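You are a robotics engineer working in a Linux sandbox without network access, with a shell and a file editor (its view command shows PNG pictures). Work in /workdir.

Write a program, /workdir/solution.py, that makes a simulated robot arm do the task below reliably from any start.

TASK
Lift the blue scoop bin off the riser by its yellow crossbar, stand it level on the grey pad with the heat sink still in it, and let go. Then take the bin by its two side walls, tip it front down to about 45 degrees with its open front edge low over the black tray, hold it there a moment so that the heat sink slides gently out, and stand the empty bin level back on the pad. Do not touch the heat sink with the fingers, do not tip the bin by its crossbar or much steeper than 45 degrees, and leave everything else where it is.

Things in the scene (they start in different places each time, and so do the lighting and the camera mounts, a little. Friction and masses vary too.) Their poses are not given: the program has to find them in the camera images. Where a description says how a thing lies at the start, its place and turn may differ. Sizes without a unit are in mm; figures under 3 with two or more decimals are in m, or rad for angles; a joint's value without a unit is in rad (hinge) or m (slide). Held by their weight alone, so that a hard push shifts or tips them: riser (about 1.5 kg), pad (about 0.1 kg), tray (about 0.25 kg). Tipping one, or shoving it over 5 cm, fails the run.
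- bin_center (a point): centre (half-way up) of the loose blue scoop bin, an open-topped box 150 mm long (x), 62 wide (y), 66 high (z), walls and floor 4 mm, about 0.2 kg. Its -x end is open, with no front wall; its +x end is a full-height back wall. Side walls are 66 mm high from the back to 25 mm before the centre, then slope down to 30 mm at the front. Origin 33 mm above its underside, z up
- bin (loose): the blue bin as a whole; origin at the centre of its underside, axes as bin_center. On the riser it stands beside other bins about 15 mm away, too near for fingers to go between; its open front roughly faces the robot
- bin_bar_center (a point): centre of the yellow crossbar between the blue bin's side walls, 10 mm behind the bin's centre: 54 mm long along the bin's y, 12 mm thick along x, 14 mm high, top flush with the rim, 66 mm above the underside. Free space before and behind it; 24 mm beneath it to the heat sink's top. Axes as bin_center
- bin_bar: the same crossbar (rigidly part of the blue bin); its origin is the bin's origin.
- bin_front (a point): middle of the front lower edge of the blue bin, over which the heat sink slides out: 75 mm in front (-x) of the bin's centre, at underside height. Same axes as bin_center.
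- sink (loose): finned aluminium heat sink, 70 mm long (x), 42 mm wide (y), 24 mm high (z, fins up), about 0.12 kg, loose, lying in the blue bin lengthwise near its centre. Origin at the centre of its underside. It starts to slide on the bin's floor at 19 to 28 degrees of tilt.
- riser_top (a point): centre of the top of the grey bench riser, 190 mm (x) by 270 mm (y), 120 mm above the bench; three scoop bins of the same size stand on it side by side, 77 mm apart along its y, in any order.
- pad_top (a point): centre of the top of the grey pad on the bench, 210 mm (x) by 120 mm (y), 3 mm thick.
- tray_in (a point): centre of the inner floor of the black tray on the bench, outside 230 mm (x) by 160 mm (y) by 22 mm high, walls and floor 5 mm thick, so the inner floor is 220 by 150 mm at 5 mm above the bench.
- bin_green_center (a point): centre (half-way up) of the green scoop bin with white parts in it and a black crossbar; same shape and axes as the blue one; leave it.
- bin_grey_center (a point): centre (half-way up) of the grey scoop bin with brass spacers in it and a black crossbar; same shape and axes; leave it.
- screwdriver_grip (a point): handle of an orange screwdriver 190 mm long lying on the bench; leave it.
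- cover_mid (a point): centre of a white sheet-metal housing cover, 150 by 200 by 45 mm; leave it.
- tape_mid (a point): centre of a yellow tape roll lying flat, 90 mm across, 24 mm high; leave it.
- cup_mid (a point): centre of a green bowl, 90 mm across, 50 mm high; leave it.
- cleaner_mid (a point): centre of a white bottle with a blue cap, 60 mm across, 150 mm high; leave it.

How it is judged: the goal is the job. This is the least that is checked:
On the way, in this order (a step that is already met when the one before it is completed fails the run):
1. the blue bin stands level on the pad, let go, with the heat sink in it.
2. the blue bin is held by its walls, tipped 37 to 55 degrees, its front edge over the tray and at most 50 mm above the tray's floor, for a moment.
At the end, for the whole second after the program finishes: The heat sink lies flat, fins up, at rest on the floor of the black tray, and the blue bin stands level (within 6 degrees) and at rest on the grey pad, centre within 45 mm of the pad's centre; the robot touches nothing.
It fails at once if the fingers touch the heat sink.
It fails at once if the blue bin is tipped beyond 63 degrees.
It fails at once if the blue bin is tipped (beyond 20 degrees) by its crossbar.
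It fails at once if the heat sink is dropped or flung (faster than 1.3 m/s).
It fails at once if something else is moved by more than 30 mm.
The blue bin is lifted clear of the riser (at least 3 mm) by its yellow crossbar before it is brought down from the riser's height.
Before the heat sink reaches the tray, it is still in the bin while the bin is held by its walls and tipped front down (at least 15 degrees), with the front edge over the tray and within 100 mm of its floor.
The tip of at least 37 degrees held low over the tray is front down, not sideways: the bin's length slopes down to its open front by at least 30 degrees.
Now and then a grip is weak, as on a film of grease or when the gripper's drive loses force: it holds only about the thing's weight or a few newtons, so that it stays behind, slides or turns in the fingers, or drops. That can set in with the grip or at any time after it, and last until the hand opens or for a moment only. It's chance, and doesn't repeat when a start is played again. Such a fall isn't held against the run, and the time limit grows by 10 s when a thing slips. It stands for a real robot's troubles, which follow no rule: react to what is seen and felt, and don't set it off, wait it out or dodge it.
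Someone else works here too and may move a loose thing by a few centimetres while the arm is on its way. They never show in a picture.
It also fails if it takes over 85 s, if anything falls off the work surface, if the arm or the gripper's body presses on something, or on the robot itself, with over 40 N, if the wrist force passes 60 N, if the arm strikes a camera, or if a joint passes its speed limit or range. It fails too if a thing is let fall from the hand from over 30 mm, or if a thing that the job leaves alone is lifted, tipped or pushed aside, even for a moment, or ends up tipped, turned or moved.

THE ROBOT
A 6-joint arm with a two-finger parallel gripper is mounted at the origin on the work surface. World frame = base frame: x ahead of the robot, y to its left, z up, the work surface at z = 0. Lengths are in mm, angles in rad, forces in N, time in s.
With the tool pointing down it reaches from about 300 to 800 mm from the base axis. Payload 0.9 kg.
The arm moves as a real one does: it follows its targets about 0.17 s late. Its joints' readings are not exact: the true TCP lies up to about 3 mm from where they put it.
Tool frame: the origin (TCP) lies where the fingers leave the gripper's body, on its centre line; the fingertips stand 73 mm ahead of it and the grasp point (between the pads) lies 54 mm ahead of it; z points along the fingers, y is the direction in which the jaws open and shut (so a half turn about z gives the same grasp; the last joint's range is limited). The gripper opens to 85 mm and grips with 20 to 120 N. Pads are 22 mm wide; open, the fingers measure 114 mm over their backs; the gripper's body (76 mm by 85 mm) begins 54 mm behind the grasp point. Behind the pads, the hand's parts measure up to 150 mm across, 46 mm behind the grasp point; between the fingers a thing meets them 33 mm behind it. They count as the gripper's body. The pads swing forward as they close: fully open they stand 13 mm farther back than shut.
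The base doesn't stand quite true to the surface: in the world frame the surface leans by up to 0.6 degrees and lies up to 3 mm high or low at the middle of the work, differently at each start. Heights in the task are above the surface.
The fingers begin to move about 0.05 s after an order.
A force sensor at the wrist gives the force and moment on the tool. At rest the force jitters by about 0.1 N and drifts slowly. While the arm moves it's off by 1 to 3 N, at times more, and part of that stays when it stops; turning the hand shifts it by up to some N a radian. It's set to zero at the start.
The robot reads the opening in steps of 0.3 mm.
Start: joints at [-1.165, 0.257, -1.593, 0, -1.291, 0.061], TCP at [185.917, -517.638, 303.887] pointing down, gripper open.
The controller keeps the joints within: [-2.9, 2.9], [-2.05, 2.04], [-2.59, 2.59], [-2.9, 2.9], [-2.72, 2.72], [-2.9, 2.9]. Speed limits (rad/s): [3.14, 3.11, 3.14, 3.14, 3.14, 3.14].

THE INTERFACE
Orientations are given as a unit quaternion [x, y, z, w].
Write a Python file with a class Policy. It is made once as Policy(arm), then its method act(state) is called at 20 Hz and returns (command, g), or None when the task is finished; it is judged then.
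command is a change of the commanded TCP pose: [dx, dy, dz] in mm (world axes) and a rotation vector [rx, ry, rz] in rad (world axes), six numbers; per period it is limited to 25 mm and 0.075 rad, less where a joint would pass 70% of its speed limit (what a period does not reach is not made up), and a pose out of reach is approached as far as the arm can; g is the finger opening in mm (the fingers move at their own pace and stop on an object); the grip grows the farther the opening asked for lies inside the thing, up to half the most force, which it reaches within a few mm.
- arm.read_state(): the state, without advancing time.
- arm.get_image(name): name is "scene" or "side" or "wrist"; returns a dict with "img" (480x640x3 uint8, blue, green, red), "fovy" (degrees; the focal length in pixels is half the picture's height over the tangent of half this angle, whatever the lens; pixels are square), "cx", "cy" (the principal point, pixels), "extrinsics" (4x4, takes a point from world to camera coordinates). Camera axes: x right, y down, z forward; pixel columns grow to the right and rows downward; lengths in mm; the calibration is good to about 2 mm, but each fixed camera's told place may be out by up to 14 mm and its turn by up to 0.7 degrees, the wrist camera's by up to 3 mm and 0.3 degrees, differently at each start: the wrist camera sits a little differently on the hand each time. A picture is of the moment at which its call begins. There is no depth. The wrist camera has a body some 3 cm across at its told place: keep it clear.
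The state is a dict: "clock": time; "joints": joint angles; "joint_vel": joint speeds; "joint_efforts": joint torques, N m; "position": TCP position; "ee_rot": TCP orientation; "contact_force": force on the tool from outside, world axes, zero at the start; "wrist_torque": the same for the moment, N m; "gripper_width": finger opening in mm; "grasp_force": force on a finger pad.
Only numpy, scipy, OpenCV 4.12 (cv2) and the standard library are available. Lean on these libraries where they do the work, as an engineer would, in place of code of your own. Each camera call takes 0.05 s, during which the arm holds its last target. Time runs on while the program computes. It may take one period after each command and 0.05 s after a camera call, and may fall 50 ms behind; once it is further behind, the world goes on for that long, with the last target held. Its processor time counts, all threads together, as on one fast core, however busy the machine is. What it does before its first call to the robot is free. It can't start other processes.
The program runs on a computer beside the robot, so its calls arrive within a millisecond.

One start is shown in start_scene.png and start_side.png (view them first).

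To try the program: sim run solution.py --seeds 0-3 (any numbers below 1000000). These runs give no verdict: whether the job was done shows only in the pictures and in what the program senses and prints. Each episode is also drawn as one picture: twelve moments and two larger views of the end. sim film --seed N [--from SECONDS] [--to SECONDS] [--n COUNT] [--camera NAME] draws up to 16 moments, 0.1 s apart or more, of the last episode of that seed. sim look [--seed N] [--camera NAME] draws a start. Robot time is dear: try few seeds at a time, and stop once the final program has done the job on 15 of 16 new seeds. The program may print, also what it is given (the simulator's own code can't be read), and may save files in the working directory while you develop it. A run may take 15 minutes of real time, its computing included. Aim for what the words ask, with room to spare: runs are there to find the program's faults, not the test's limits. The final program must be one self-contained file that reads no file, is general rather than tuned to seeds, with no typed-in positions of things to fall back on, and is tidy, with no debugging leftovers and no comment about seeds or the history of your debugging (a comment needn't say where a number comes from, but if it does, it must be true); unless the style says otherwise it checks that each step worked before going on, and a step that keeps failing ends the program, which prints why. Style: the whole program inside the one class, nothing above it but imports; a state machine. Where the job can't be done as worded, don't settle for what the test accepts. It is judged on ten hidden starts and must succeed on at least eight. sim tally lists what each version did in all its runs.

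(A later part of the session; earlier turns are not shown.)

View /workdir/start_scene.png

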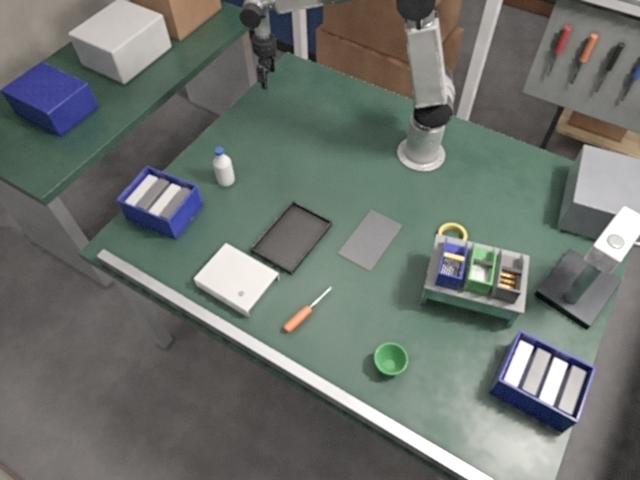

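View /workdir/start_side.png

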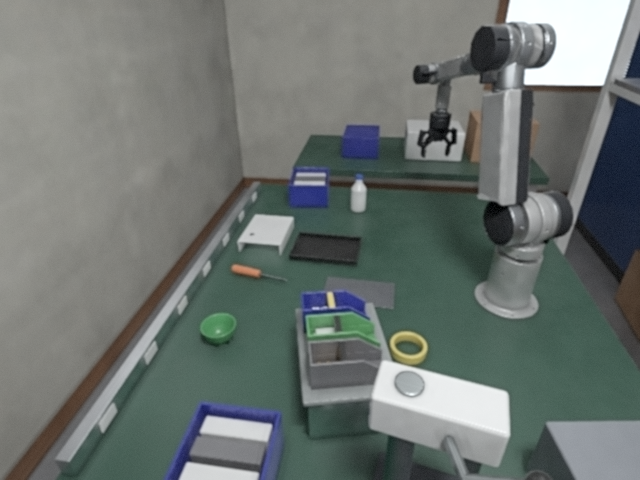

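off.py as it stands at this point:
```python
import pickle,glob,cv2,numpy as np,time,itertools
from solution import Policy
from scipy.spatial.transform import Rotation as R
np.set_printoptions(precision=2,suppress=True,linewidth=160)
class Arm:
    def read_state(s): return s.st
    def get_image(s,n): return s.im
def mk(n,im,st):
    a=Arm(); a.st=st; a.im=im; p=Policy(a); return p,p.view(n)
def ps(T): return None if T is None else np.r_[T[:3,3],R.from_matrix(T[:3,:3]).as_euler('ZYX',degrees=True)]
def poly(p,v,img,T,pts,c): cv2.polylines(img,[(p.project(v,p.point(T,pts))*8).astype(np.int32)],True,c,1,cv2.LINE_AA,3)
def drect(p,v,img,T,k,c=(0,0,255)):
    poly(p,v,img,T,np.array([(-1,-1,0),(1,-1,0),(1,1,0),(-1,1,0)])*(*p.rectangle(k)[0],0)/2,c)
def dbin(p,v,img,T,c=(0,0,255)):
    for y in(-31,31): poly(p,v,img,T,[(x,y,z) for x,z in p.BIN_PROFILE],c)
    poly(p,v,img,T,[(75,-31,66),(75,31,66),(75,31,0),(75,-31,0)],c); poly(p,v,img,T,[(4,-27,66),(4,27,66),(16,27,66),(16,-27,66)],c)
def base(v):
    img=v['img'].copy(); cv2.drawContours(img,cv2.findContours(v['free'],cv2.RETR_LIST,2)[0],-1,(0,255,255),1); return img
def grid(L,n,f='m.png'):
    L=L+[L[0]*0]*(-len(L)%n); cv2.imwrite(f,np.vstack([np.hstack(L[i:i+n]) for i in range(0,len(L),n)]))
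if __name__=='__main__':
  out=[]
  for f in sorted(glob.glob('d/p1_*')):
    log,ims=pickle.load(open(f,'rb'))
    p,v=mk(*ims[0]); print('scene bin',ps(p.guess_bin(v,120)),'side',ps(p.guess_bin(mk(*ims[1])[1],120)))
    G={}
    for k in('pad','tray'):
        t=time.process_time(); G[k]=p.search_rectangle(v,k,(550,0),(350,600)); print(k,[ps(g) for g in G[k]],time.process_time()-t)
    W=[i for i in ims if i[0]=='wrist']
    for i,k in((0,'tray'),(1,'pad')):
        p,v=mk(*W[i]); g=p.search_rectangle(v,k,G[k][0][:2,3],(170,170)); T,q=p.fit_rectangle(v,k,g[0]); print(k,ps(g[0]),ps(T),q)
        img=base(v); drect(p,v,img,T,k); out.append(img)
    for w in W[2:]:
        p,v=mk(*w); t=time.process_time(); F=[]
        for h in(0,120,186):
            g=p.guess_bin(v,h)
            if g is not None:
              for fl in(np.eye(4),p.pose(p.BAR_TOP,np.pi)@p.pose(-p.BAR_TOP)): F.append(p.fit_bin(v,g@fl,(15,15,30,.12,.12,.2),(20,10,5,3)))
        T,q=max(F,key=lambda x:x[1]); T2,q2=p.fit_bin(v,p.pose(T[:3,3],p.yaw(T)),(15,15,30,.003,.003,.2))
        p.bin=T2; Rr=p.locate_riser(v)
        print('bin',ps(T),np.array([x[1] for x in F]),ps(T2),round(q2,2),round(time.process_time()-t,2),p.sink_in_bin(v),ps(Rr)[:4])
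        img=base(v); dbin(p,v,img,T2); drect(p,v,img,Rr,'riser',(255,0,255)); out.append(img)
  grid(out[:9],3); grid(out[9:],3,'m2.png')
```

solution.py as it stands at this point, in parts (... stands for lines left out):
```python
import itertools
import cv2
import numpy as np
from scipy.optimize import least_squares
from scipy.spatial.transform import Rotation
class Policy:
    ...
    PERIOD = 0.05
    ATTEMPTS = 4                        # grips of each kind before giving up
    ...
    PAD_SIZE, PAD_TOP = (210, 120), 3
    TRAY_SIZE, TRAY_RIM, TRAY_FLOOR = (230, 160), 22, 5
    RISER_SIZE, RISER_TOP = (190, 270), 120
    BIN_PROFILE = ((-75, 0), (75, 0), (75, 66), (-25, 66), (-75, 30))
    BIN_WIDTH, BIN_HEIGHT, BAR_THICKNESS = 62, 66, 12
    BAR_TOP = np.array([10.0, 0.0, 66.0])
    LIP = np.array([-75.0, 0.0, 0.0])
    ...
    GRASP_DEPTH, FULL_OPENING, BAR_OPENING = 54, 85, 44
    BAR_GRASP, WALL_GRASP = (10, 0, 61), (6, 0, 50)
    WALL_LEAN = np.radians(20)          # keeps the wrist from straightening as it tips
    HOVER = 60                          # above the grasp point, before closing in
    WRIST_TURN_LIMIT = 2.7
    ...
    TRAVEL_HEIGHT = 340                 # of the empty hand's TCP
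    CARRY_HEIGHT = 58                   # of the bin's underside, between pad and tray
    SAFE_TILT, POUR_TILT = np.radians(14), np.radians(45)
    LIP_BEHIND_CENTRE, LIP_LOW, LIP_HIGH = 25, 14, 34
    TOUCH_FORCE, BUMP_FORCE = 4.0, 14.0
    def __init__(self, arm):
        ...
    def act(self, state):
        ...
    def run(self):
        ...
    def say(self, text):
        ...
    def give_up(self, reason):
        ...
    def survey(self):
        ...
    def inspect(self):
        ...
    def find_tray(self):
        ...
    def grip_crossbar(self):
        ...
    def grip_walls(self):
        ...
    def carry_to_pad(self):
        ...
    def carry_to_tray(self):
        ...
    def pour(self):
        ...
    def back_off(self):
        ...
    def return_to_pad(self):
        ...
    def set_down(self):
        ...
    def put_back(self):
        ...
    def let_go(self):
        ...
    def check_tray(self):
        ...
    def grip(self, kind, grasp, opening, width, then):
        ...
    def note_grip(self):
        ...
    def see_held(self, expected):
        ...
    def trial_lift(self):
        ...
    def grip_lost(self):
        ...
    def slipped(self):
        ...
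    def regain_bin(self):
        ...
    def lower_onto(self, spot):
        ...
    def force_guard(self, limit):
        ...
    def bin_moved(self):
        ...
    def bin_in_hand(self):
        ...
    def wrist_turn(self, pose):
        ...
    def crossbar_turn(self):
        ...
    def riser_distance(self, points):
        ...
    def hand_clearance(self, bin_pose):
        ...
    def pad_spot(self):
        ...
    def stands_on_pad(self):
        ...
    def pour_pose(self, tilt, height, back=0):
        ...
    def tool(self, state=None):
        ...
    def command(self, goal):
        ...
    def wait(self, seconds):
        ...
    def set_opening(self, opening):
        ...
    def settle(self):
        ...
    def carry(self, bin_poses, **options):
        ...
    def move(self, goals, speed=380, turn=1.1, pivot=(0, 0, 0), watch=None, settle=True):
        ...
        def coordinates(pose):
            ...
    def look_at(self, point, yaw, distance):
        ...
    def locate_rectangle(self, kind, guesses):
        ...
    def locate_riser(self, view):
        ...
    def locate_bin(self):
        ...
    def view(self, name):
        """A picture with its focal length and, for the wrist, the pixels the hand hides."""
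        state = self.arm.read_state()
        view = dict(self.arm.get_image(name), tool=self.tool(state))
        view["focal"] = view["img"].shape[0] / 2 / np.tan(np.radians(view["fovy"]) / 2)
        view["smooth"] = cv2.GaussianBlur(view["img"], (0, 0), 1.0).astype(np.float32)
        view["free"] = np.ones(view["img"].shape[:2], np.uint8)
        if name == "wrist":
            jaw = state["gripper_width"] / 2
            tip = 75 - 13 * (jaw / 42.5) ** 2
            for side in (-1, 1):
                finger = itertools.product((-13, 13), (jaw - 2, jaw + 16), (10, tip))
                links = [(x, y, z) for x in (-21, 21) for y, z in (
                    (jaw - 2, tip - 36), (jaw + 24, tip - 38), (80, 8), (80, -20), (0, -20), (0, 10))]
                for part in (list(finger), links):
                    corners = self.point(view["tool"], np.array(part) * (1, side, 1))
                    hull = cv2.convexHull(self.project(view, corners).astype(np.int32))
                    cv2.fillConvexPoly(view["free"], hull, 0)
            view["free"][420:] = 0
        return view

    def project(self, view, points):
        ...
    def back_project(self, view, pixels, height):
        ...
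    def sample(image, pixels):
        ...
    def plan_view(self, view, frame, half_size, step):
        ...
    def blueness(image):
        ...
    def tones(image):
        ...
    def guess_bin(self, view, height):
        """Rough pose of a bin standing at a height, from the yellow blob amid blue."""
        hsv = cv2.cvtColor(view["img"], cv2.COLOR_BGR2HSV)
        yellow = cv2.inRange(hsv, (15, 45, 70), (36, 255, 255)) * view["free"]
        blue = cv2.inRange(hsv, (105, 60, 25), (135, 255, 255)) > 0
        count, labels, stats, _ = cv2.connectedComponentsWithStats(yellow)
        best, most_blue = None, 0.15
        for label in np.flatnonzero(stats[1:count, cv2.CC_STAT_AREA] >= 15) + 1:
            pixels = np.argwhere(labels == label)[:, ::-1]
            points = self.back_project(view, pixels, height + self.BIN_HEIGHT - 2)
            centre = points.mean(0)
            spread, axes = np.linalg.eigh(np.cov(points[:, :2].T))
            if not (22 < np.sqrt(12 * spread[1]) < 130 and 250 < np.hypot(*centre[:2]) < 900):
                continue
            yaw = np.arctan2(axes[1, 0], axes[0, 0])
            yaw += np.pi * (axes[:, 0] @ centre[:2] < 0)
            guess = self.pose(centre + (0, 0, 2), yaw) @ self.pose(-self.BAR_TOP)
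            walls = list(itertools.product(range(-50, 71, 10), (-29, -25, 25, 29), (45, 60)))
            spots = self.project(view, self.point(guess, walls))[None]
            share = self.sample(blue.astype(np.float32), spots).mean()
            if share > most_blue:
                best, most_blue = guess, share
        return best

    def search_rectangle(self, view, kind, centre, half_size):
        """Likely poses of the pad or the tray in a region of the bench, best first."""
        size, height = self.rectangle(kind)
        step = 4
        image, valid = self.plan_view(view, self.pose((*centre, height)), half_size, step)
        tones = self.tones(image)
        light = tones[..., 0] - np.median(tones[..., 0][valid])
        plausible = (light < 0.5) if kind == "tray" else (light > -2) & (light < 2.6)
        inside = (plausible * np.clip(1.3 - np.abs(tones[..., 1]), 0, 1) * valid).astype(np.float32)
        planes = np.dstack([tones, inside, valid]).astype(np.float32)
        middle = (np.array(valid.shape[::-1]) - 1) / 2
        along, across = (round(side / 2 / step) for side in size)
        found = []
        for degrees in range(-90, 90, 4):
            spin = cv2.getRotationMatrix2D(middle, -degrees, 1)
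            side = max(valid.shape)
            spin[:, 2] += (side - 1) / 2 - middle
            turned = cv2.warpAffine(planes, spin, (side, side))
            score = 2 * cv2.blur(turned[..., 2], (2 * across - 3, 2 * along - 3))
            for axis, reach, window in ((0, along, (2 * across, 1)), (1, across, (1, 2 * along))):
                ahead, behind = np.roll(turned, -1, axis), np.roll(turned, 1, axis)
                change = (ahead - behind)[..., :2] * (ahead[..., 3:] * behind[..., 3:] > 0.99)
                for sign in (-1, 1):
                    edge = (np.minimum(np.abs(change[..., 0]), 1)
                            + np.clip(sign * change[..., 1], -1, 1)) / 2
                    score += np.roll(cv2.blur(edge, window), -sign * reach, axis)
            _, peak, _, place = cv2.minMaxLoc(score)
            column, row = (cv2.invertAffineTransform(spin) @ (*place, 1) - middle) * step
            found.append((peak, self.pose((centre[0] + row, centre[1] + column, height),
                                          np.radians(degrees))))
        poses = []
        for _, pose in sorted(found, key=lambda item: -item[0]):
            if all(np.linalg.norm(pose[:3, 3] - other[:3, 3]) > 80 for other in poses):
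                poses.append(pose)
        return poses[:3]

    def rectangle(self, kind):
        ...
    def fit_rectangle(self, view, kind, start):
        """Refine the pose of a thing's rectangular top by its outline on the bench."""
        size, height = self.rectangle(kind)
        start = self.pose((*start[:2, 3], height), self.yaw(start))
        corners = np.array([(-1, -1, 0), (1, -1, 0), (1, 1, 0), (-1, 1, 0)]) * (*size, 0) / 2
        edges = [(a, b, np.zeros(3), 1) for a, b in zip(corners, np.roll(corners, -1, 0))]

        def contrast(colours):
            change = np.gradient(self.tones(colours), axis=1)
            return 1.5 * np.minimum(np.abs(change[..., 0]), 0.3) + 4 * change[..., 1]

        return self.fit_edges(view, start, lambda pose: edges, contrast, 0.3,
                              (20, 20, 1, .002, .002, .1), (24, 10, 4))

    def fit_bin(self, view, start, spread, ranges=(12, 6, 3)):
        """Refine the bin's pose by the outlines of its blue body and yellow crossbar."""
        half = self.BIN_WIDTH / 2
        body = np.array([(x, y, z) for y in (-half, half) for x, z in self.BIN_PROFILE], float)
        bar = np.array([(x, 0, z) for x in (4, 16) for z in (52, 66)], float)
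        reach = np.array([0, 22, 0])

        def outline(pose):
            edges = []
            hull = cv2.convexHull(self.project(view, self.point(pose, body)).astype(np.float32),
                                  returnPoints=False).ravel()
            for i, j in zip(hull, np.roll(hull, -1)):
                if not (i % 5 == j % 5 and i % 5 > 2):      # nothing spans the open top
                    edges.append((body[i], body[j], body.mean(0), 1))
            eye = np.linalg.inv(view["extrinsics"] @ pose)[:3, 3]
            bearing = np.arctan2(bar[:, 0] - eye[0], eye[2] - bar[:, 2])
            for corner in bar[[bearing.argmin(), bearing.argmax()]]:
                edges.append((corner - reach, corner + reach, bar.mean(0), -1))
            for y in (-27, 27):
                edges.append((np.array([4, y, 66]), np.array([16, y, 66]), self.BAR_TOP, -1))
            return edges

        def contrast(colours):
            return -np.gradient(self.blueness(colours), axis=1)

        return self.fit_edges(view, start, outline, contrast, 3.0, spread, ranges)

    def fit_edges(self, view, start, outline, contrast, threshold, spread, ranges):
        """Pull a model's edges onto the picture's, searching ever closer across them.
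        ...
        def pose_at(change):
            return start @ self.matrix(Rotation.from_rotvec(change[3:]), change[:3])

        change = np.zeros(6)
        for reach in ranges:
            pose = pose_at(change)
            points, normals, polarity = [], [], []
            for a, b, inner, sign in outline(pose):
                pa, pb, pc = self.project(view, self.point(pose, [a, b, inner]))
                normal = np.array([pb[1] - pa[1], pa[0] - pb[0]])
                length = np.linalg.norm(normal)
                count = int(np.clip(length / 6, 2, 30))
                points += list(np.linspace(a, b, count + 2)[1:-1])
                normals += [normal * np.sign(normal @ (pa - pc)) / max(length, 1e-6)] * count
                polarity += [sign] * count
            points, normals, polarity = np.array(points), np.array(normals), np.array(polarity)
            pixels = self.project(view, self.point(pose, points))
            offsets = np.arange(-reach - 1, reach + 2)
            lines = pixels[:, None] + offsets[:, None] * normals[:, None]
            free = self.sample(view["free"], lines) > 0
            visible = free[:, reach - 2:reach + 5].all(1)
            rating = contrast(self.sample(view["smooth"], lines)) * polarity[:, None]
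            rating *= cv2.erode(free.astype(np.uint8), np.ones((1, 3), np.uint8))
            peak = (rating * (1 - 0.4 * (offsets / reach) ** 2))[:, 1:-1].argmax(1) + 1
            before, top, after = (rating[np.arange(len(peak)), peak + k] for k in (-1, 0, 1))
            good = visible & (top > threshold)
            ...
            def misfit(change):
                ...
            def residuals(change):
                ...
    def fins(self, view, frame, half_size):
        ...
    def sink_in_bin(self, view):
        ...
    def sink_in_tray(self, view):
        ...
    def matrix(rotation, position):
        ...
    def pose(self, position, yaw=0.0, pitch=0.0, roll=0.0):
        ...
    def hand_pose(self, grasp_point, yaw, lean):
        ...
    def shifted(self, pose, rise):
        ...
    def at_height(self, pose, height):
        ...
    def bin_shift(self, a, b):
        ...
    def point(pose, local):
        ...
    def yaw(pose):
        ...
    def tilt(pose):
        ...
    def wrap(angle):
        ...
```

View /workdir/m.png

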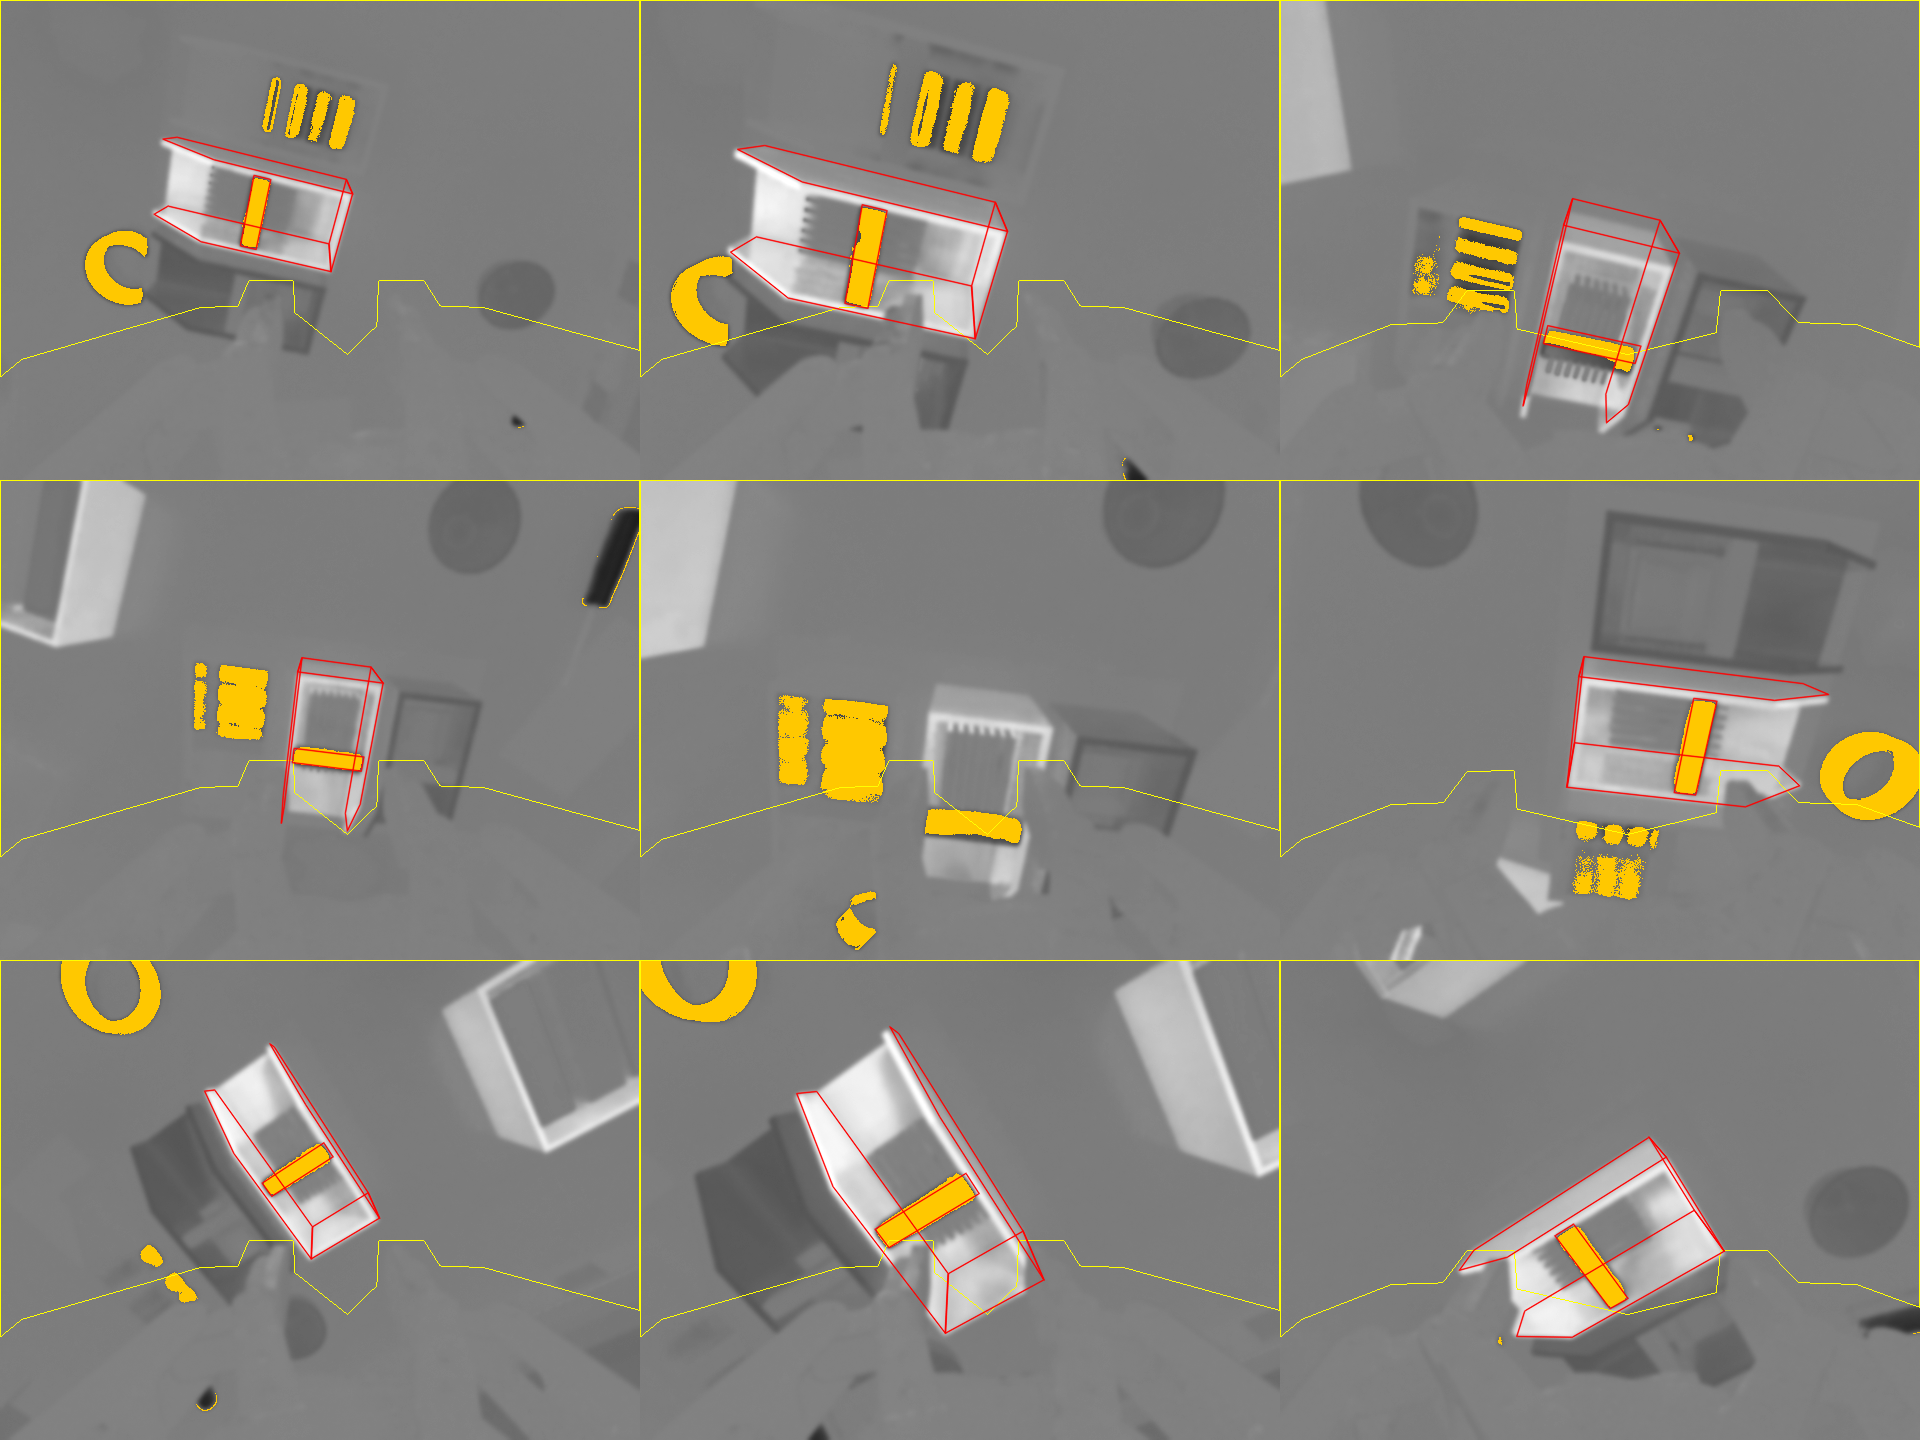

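```bash
cd /workdir; cat > ed1.py <<'E'
import re
s=open('solution.py').read()
def rep(a,b):
    global s
    assert s.count(a)==1,(s.count(a),a); s=s.replace(a,b)
def between(a,b,new):
    global s
    i=s.index(a); j=s.index(b,i); s=s[:i]+new+s[j:]
E
cat > e.py <<'E'
exec(open('ed1.py').read())
between('                finger = itertools','                for part in','''                finger = itertools.product((-13, 13), (jaw - 2, jaw + 14), (0, tip))
                links = [(x, y, z) for x in (-20, 20) for y, z in (
                    (jaw - 1, tip - 49), (jaw + 28, tip - 49), (jaw + 48, -20), (8, -20))]
''')
rep('''        hsv = cv2.cvtColor(view["img"], cv2.COLOR_BGR2HSV)
        yellow = cv2.inRange(hsv, (15, 45, 70), (36, 255, 255)) * view["free"]
        blue = cv2.inRange(hsv, (105, 60, 25), (135, 255, 255)) > 0
        count, labels, stats, _ = cv2.connectedComponentsWithStats(yellow)
''','''        image = view["smooth"]
        blueness = self.blueness(image) / (image.mean(-1) + 30)
        green_to_red = image[..., 1] / (image[..., 2] + 1)
        yellow = (blueness < -0.11) & (green_to_red > 0.75) & (green_to_red < 1.14)
        blue = blueness > 0.15
        count, labels, stats, _ = cv2.connectedComponentsWithStats(yellow.astype(np.uint8))
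''')
between('        def outline(pose):','        def contrast(colours):\n            return -np','''        rim = [(2, 3), (3, 4), (7, 8), (8, 9), (2, 7)]

        def outline(pose):
            eye = np.linalg.inv(view["extrinsics"] @ pose)[:3, 3]
            edges = [(body[i], body[j], (body[i] + body[j]) / 2 * (0.9, 0.9, 1), 1)
                     for i, j in rim[4:]]
            edges += [(body[i], body[j], body[i] * (1, 0.9, 1), 1) for i, j in rim[:4]]
            hull = cv2.convexHull(self.project(view, self.point(pose, body)).astype(np.float32),
                                  returnPoints=False).ravel()
            for i, j in zip(hull, np.roll(hull, -1)):
                if min(body[i, 2], body[j, 2]) == 0:
                    edges.append((body[i], body[j], body.mean(0), 1))
            if eye[0] < -40:
                lip = np.array([-75, 0, 4 * (eye[0] > -75)])
                edges.append((lip - reach, lip + reach, lip + (5, 0, 0), 1))
            bearing = np.arctan2(bar[:, 0] - eye[0], eye[2] - bar[:, 2])
            for corner in bar[[bearing.argmin(), bearing.argmax()]]:
                edges.append((corner - reach, corner + reach, bar.mean(0), -1))
            for y in (-27, 27):
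                edges.append((np.array([4, y, 66]), np.array([16, y, 66]), self.BAR_TOP, -1))
            return edges

''')
rep('''            peak = (rating * (1 - 0.4 * (offsets / reach) ** 2))[:, 1:-1].argmax(1) + 1
''','''            middle = rating[:, 1:-1]
            crest = (middle >= rating[:, :-2]) & (middle >= rating[:, 2:])
            appeal = np.sqrt(np.maximum(middle, 0)) * (1 - 0.6 * np.abs(offsets[1:-1]) / reach)
            peak = (appeal * crest).argmax(1) + 1
''')
rep("good = visible & (top > threshold)","good = visible & (top > threshold) & (top >= np.maximum(before, after))")
between('        light = tones[..., 0] - np.median','        planes =','''        light, green = np.moveaxis(tones, -1, 0)
        light -= np.median(light[valid])
        green /= np.median(green[valid])
        plausible = (light < 0.5) if kind == "tray" else (light > -1.2) & (light < 2.2)
        calm = cv2.morphologyEx(light, cv2.MORPH_GRADIENT, np.ones((3, 3))) < 0.6
        inside = plausible * calm * np.clip(1.2 - 1.5 * np.abs(green), 0, 1) * valid
''')
rep("score = 2 * cv2.blur(turned[..., 2], (2 * across - 3, 2 * along - 3))","score = 2 * cv2.blur(turned[..., 2], (2 * across - 7, 2 * along - 7))")
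open('solution.py','w').write(s)
E
python3 e.py; sed -i 's/T,q=max(F,key=lambda x:x\[1\]);/T,q=max(F,key=lambda x:x[1],default=(np.eye(4),0));/' off.py; OMP_NUM_THREADS=1 python3 off.py
cat > t2.py <<'E'
from off import *
log,ims=pickle.load(open(sorted(glob.glob('d/p1_*'))[0],'rb'))
out=[]
for f in sorted(glob.glob('looks/*'))+[f'pics/look_{i}.png' for i in range(1,7)]:
    im=dict(ims[0][1],img=cv2.imread(f)); p,v=mk('scene',im,ims[0][2]); img=v['img'].copy()
    g=p.guess_bin(v,120)
    if g is not None: dbin(p,v,img,g)
    else: print(f,'no bin')
    r=[]
    for k,c in(('pad',(0,255,255)),('tray',(255,0,255))):
        T=p.search_rectangle(v,k,(550,0),(350,600))[0]; drect(p,v,img,T,k,c); r.append(ps(T)[[0,1,3]].round())
    print(f,r,ps(g)[[0,1,3]].round() if g is not None else 0)
    out.append(img[140:380,170:540])
grid(out,6,'m3.png')
E
python3 t2.py
```

View /workdir/m.png

View /workdir/m3.png

```text
scene bin [473.2 296.9 120.  -11.2   0.    0. ] side [454.   295.67 120.    -8.99   0.     0.  ]
pad [array([487.17, -91.07,   3.  ,   6.  ,   0.  ,   0.  ]), array([454.21, 318.88,   3.  ,  78.  ,   0.  ,   0.  ]), array([315.26, 441.47,   3.  , -62.  ,   0.  ,   0.  ])] 0.376264249
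tray [array([ 530.72, -328.34,   22.  ,   10.  ,    0.  ,    0.  ]), array([ 776.15, -227.14,   22.  ,   74.  ,    0.  ,    0.  ])] 0.3599054709999999
tray [ 522.24 -343.3    22.      6.      0.      0.  ] [ 518.   -345.26   22.14    7.72    0.     -0.  ] 0.9807692307692307
pad [473.46 -94.52   3.     6.     0.     0.  ] [473.49 -95.39   3.19   5.8    0.    -0.  ] 1.0
bin [456.67 294.27 123.   -12.02   0.53  -0.22] [0.77 0.54 0.93 0.78 0.57 0.46] [457.28 294.55 123.25 -12.03   0.01  -0.  ] 0.75 0.25 True [462.47 292.78 119.8  -11.89]
bin [456.62 293.82 121.44 -12.12   0.32  -0.11] [0.35 0.31 0.74 0.46] [456.9  293.89 121.53 -11.99   0.04  -0.02] 0.74 0.21 True [462.06 292.81 119.09 -11.98]
bin [457.76 297.03 121.27 -12.03   0.74  -0.2 ] [0.19 0.26 0.8  0.44 0.13 0.09] [458.33 296.95 120.56 -11.92   0.12  -0.02] 0.78 0.26 True [465.6  297.82 120.49 -12.17]
scene bin [539.23 263.74 120.    18.37   0.     0.  ] side [553.1  272.63 120.    14.6    0.     0.  ]
pad [array([ 461.48, -268.22,    3.  ,   -6.  ,    0.  ,    0.  ])] 0.3961031840000002
tray [array([ 456.25, -279.73,   22.  ,   -6.  ,    0.  ,    0.  ])] 0.383324569
tray [ 474.77 -275.65   22.     -6.      0.      0.  ] [ 476.47 -274.32   21.64   -6.37   -0.     -0.  ] 1.0
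pad [ 483.36 -308.73    3.     -6.      0.      0.  ] [ 486.01 -310.42    3.03   -6.14   -0.     -0.  ] 0.6417910447761194
bin [555.51 267.92 121.28  14.4    0.47   0.84] [0.51 0.63 0.77 0.47 0.77 0.48] [556.24 267.11 120.65  14.44   0.01   0.  ] 0.77 0.22 True [556.43 267.8  118.8   15.04]
bin [554.76 266.59 119.91  14.35   0.6    0.26] [0.3  0.29 0.9  0.36] [555.29 266.32 119.37  14.46   0.11   0.01] 0.87 0.19 True [555.15 272.91 120.01  14.95]
bin [556.44 259.83 125.24  14.61   0.4   -3.41] [0.53 0.67 0.79 0.57 0.22 0.25] [555.68 265.47 119.87  14.37  -0.     0.04] 0.71 0.23 True [572.78 201.71 119.34  14.9 ]
scene bin [569.33 323.92 120.     5.07   0.     0.  ] side [570.49 330.44 120.     4.42   0.     0.  ]
pad [array([537.95,  22.25,   3.  ,  10.  ,   0.  ,   0.  ]), array([475.22,  77.41,   3.  ,  86.  ,   0.  ,   0.  ]), array([ 470.47, -259.93,    3.  ,  -50.  ,    0.  ,    0.  ])] 0.3667546909999997
tray [array([ 445.48, -268.4 ,   22.  ,    6.  ,    0.  ,    0.  ])] 0.36278164099999977
tray [ 450.82 -261.8    22.      6.      0.      0.  ] [ 449.76 -261.84   21.21    5.26   -0.01   -0.  ] 0.8404255319148937
pad [546.85  33.24   3.     6.     0.     0.  ] [547.72  34.99   3.41   7.86  -0.     0.  ] 1.0
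bin [572.03 330.72 120.37   1.1   -0.16  -3.35] [0.96 0.51 0.96 0.78 0.96 0.79] [571.4  334.3  121.67   1.54   0.01  -0.03] 0.81 0.18 True [586.16 258.53 119.72   2.92]
bin [571.1  334.57 121.1    1.69  -0.36   0.75] [0.55 0.5  0.93 0.7 ] [570.97 334.1  121.02   1.58  -0.05   0.24] 0.95 0.16 True [586.28 257.87 120.33   2.9 ]
bin [574.77 334.63 120.99   1.71  -0.31   0.59] [0.5  0.5  0.93 0.55 0.21 0.22] [574.5  334.25 120.82   1.45  -0.03   0.17] 0.94 0.16 True [589.62 258.91 120.05   2.82]
looks/10.png [array([434.,   0.,  -2.]), array([ 506., -235.,   -2.])] [615. 292. -21.]
looks/11.png [array([ 414., -329.,  -14.]), array([ 410., -332.,  -14.])] [474. 315.   8.]
looks/12.png [array([613.,  10., -26.]), array([ 522., -226.,   -6.])] [668. 247.  -3.]
looks/13.png [array([492.,  84.,  46.]), array([ 481., -252.,  -10.])] [601. 316. -29.]
looks/14.png [array([476., -22., -22.]), array([ 450., -317.,  -14.])] [588. 369.   6.]
looks/15.png [array([427.,  57.,  -6.]), array([ 486., -122.,    2.])] [529. 348. -17.]
looks/16.png [array([ 416., -277.,    2.]), array([ 424., -285.,    2.])] [515. 356. -13.]
looks/17.png [array([ 486., -135.,  -10.]), array([ 476., -322.,   -6.])] [553. 223.   2.]
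looks/18.png [array([658., 113.,  42.]), array([ 543., -208.,   -2.])] [516. 221. -24.]
looks/19.png [array([ 408., -206.,   -6.]), array([ 415., -211.,   -6.])] [564. 341. -23.]
looks/20.png [array([626.,  69.,  22.]), array([396., 287.,   2.])] [473. 335.   5.]
looks/21.png [array([538., -35.,  -6.]), array([ 386., -338.,   -2.])] [615. 131. -12.]
looks/22.png [array([530.,  79.,  -6.]), array([ 522., -219.,   -2.])] [533. 406.  11.]
looks/23.png [array([475., -89.,  -2.]), array([483., -94.,  -2.])] [602. 230. -25.]
looks/24.png [array([578.,  -5., -18.]), array([ 420., -276.,   -6.])] [522. 356.   7.]
looks/25.png [array([612.,  60., -18.]), array([ 455., -170.,  -10.])] [528. 394. -20.]
looks/26.png [array([650.,   5.,  -2.]), array([ 569., -308.,  -10.])] [594. 246. -12.]
looks/27.png [array([574.,   9.,   2.]), array([ 514., -350.,    6.])] [521. 328.  22.]
looks/28.png [array([602.,  30.,  30.]), array([ 461., -335.,    6.])] [567. 206. -24.]
looks/29.png [array([ 455., -101.,  -10.]), array([ 524., -284.,  -10.])] [544. 216.  -9.]
looks/30.png [array([553., -29., -10.]), array([ 412., -183.,  -10.])] [564. 235. -13.]
looks/31.png [array([ 559., -368.,    2.]), array([ 571., -363.,    2.])] [592. 119. -14.]
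looks/32.png [array([558., -43.,  10.]), array([ 471., -287.,  -10.])] [592. 343.  10.]
looks/33.png [array([659.,  28.,  -2.]), array([ 416., -177.,    2.])] [531. 180. -18.]
looks/34.png [array([609., -25., -30.]), array([ 455., -321.,   -2.])] [463. 415.  -9.]
looks/35.png [array([ 420., -298.,  -10.]), array([ 419., -306.,  -10.])] [619. 276. -15.]
looks/36.png [array([626.,  48.,  22.]), array([ 624., -249.,  -10.])] [495. 173. -33.]
looks/37.png [array([538., -92.,  18.]), array([ 395., -286.,    6.])] [514. 438.  -7.]
looks/38.png [array([586.,   3.,  -2.]), array([ 416., -163.,   -6.])] [533. 204.  -7.]
looks/39.png [array([ 437., -124.,  -14.]), array([ 455., -308.,  -10.])] [599. 328. -18.]
looks/40.png [array([454.,  42.,  -6.]), array([ 528., -183.,   -2.])] [620. 347. -10.]
looks/41.png [array([483.,  12., -10.]), array([ 563., -205.,  -10.])] [533. 199.  22.]
looks/42.png [array([513., -28., -22.]), array([ 494., -258.,  -14.])] [588. 238. -26.]
looks/43.png [array([635., -37.,   2.]), array([ 495., -242.,  -10.])] [511. 177.  12.]
looks/44.png [array([601., -33., -10.]), array([ 458., -229.,   -2.])] [553. 281.   7.]
looks/45.png [array([586., -87.,  10.]), array([ 533., -334.,  -14.])] [592. 239. -15.]
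pics/look_1.png [array([487., -91.,   6.]), array([ 531., -328.,   10.])] [473. 297. -11.]
pics/look_2.png [array([ 531., -177.,  -14.]), array([ 537., -164.,  -10.])] [599. 358.  14.]
pics/look_3.png [array([499., -95.,  14.]), array([ 394., -262.,  -14.])] [550. 209.  -0.]
pics/look_4.png [array([ 499., -252.,   -6.]), array([ 507., -257.,   -6.])] [578. 256.  19.]
pics/look_5.png [array([544.,  60.,   6.]), array([ 438., -220.,    2.])] [595. 353.   2.]
pics/look_6.png [array([ 530., -346.,  -10.]), array([ 532., -354.,  -10.])] [568. 349.  -2.]
```

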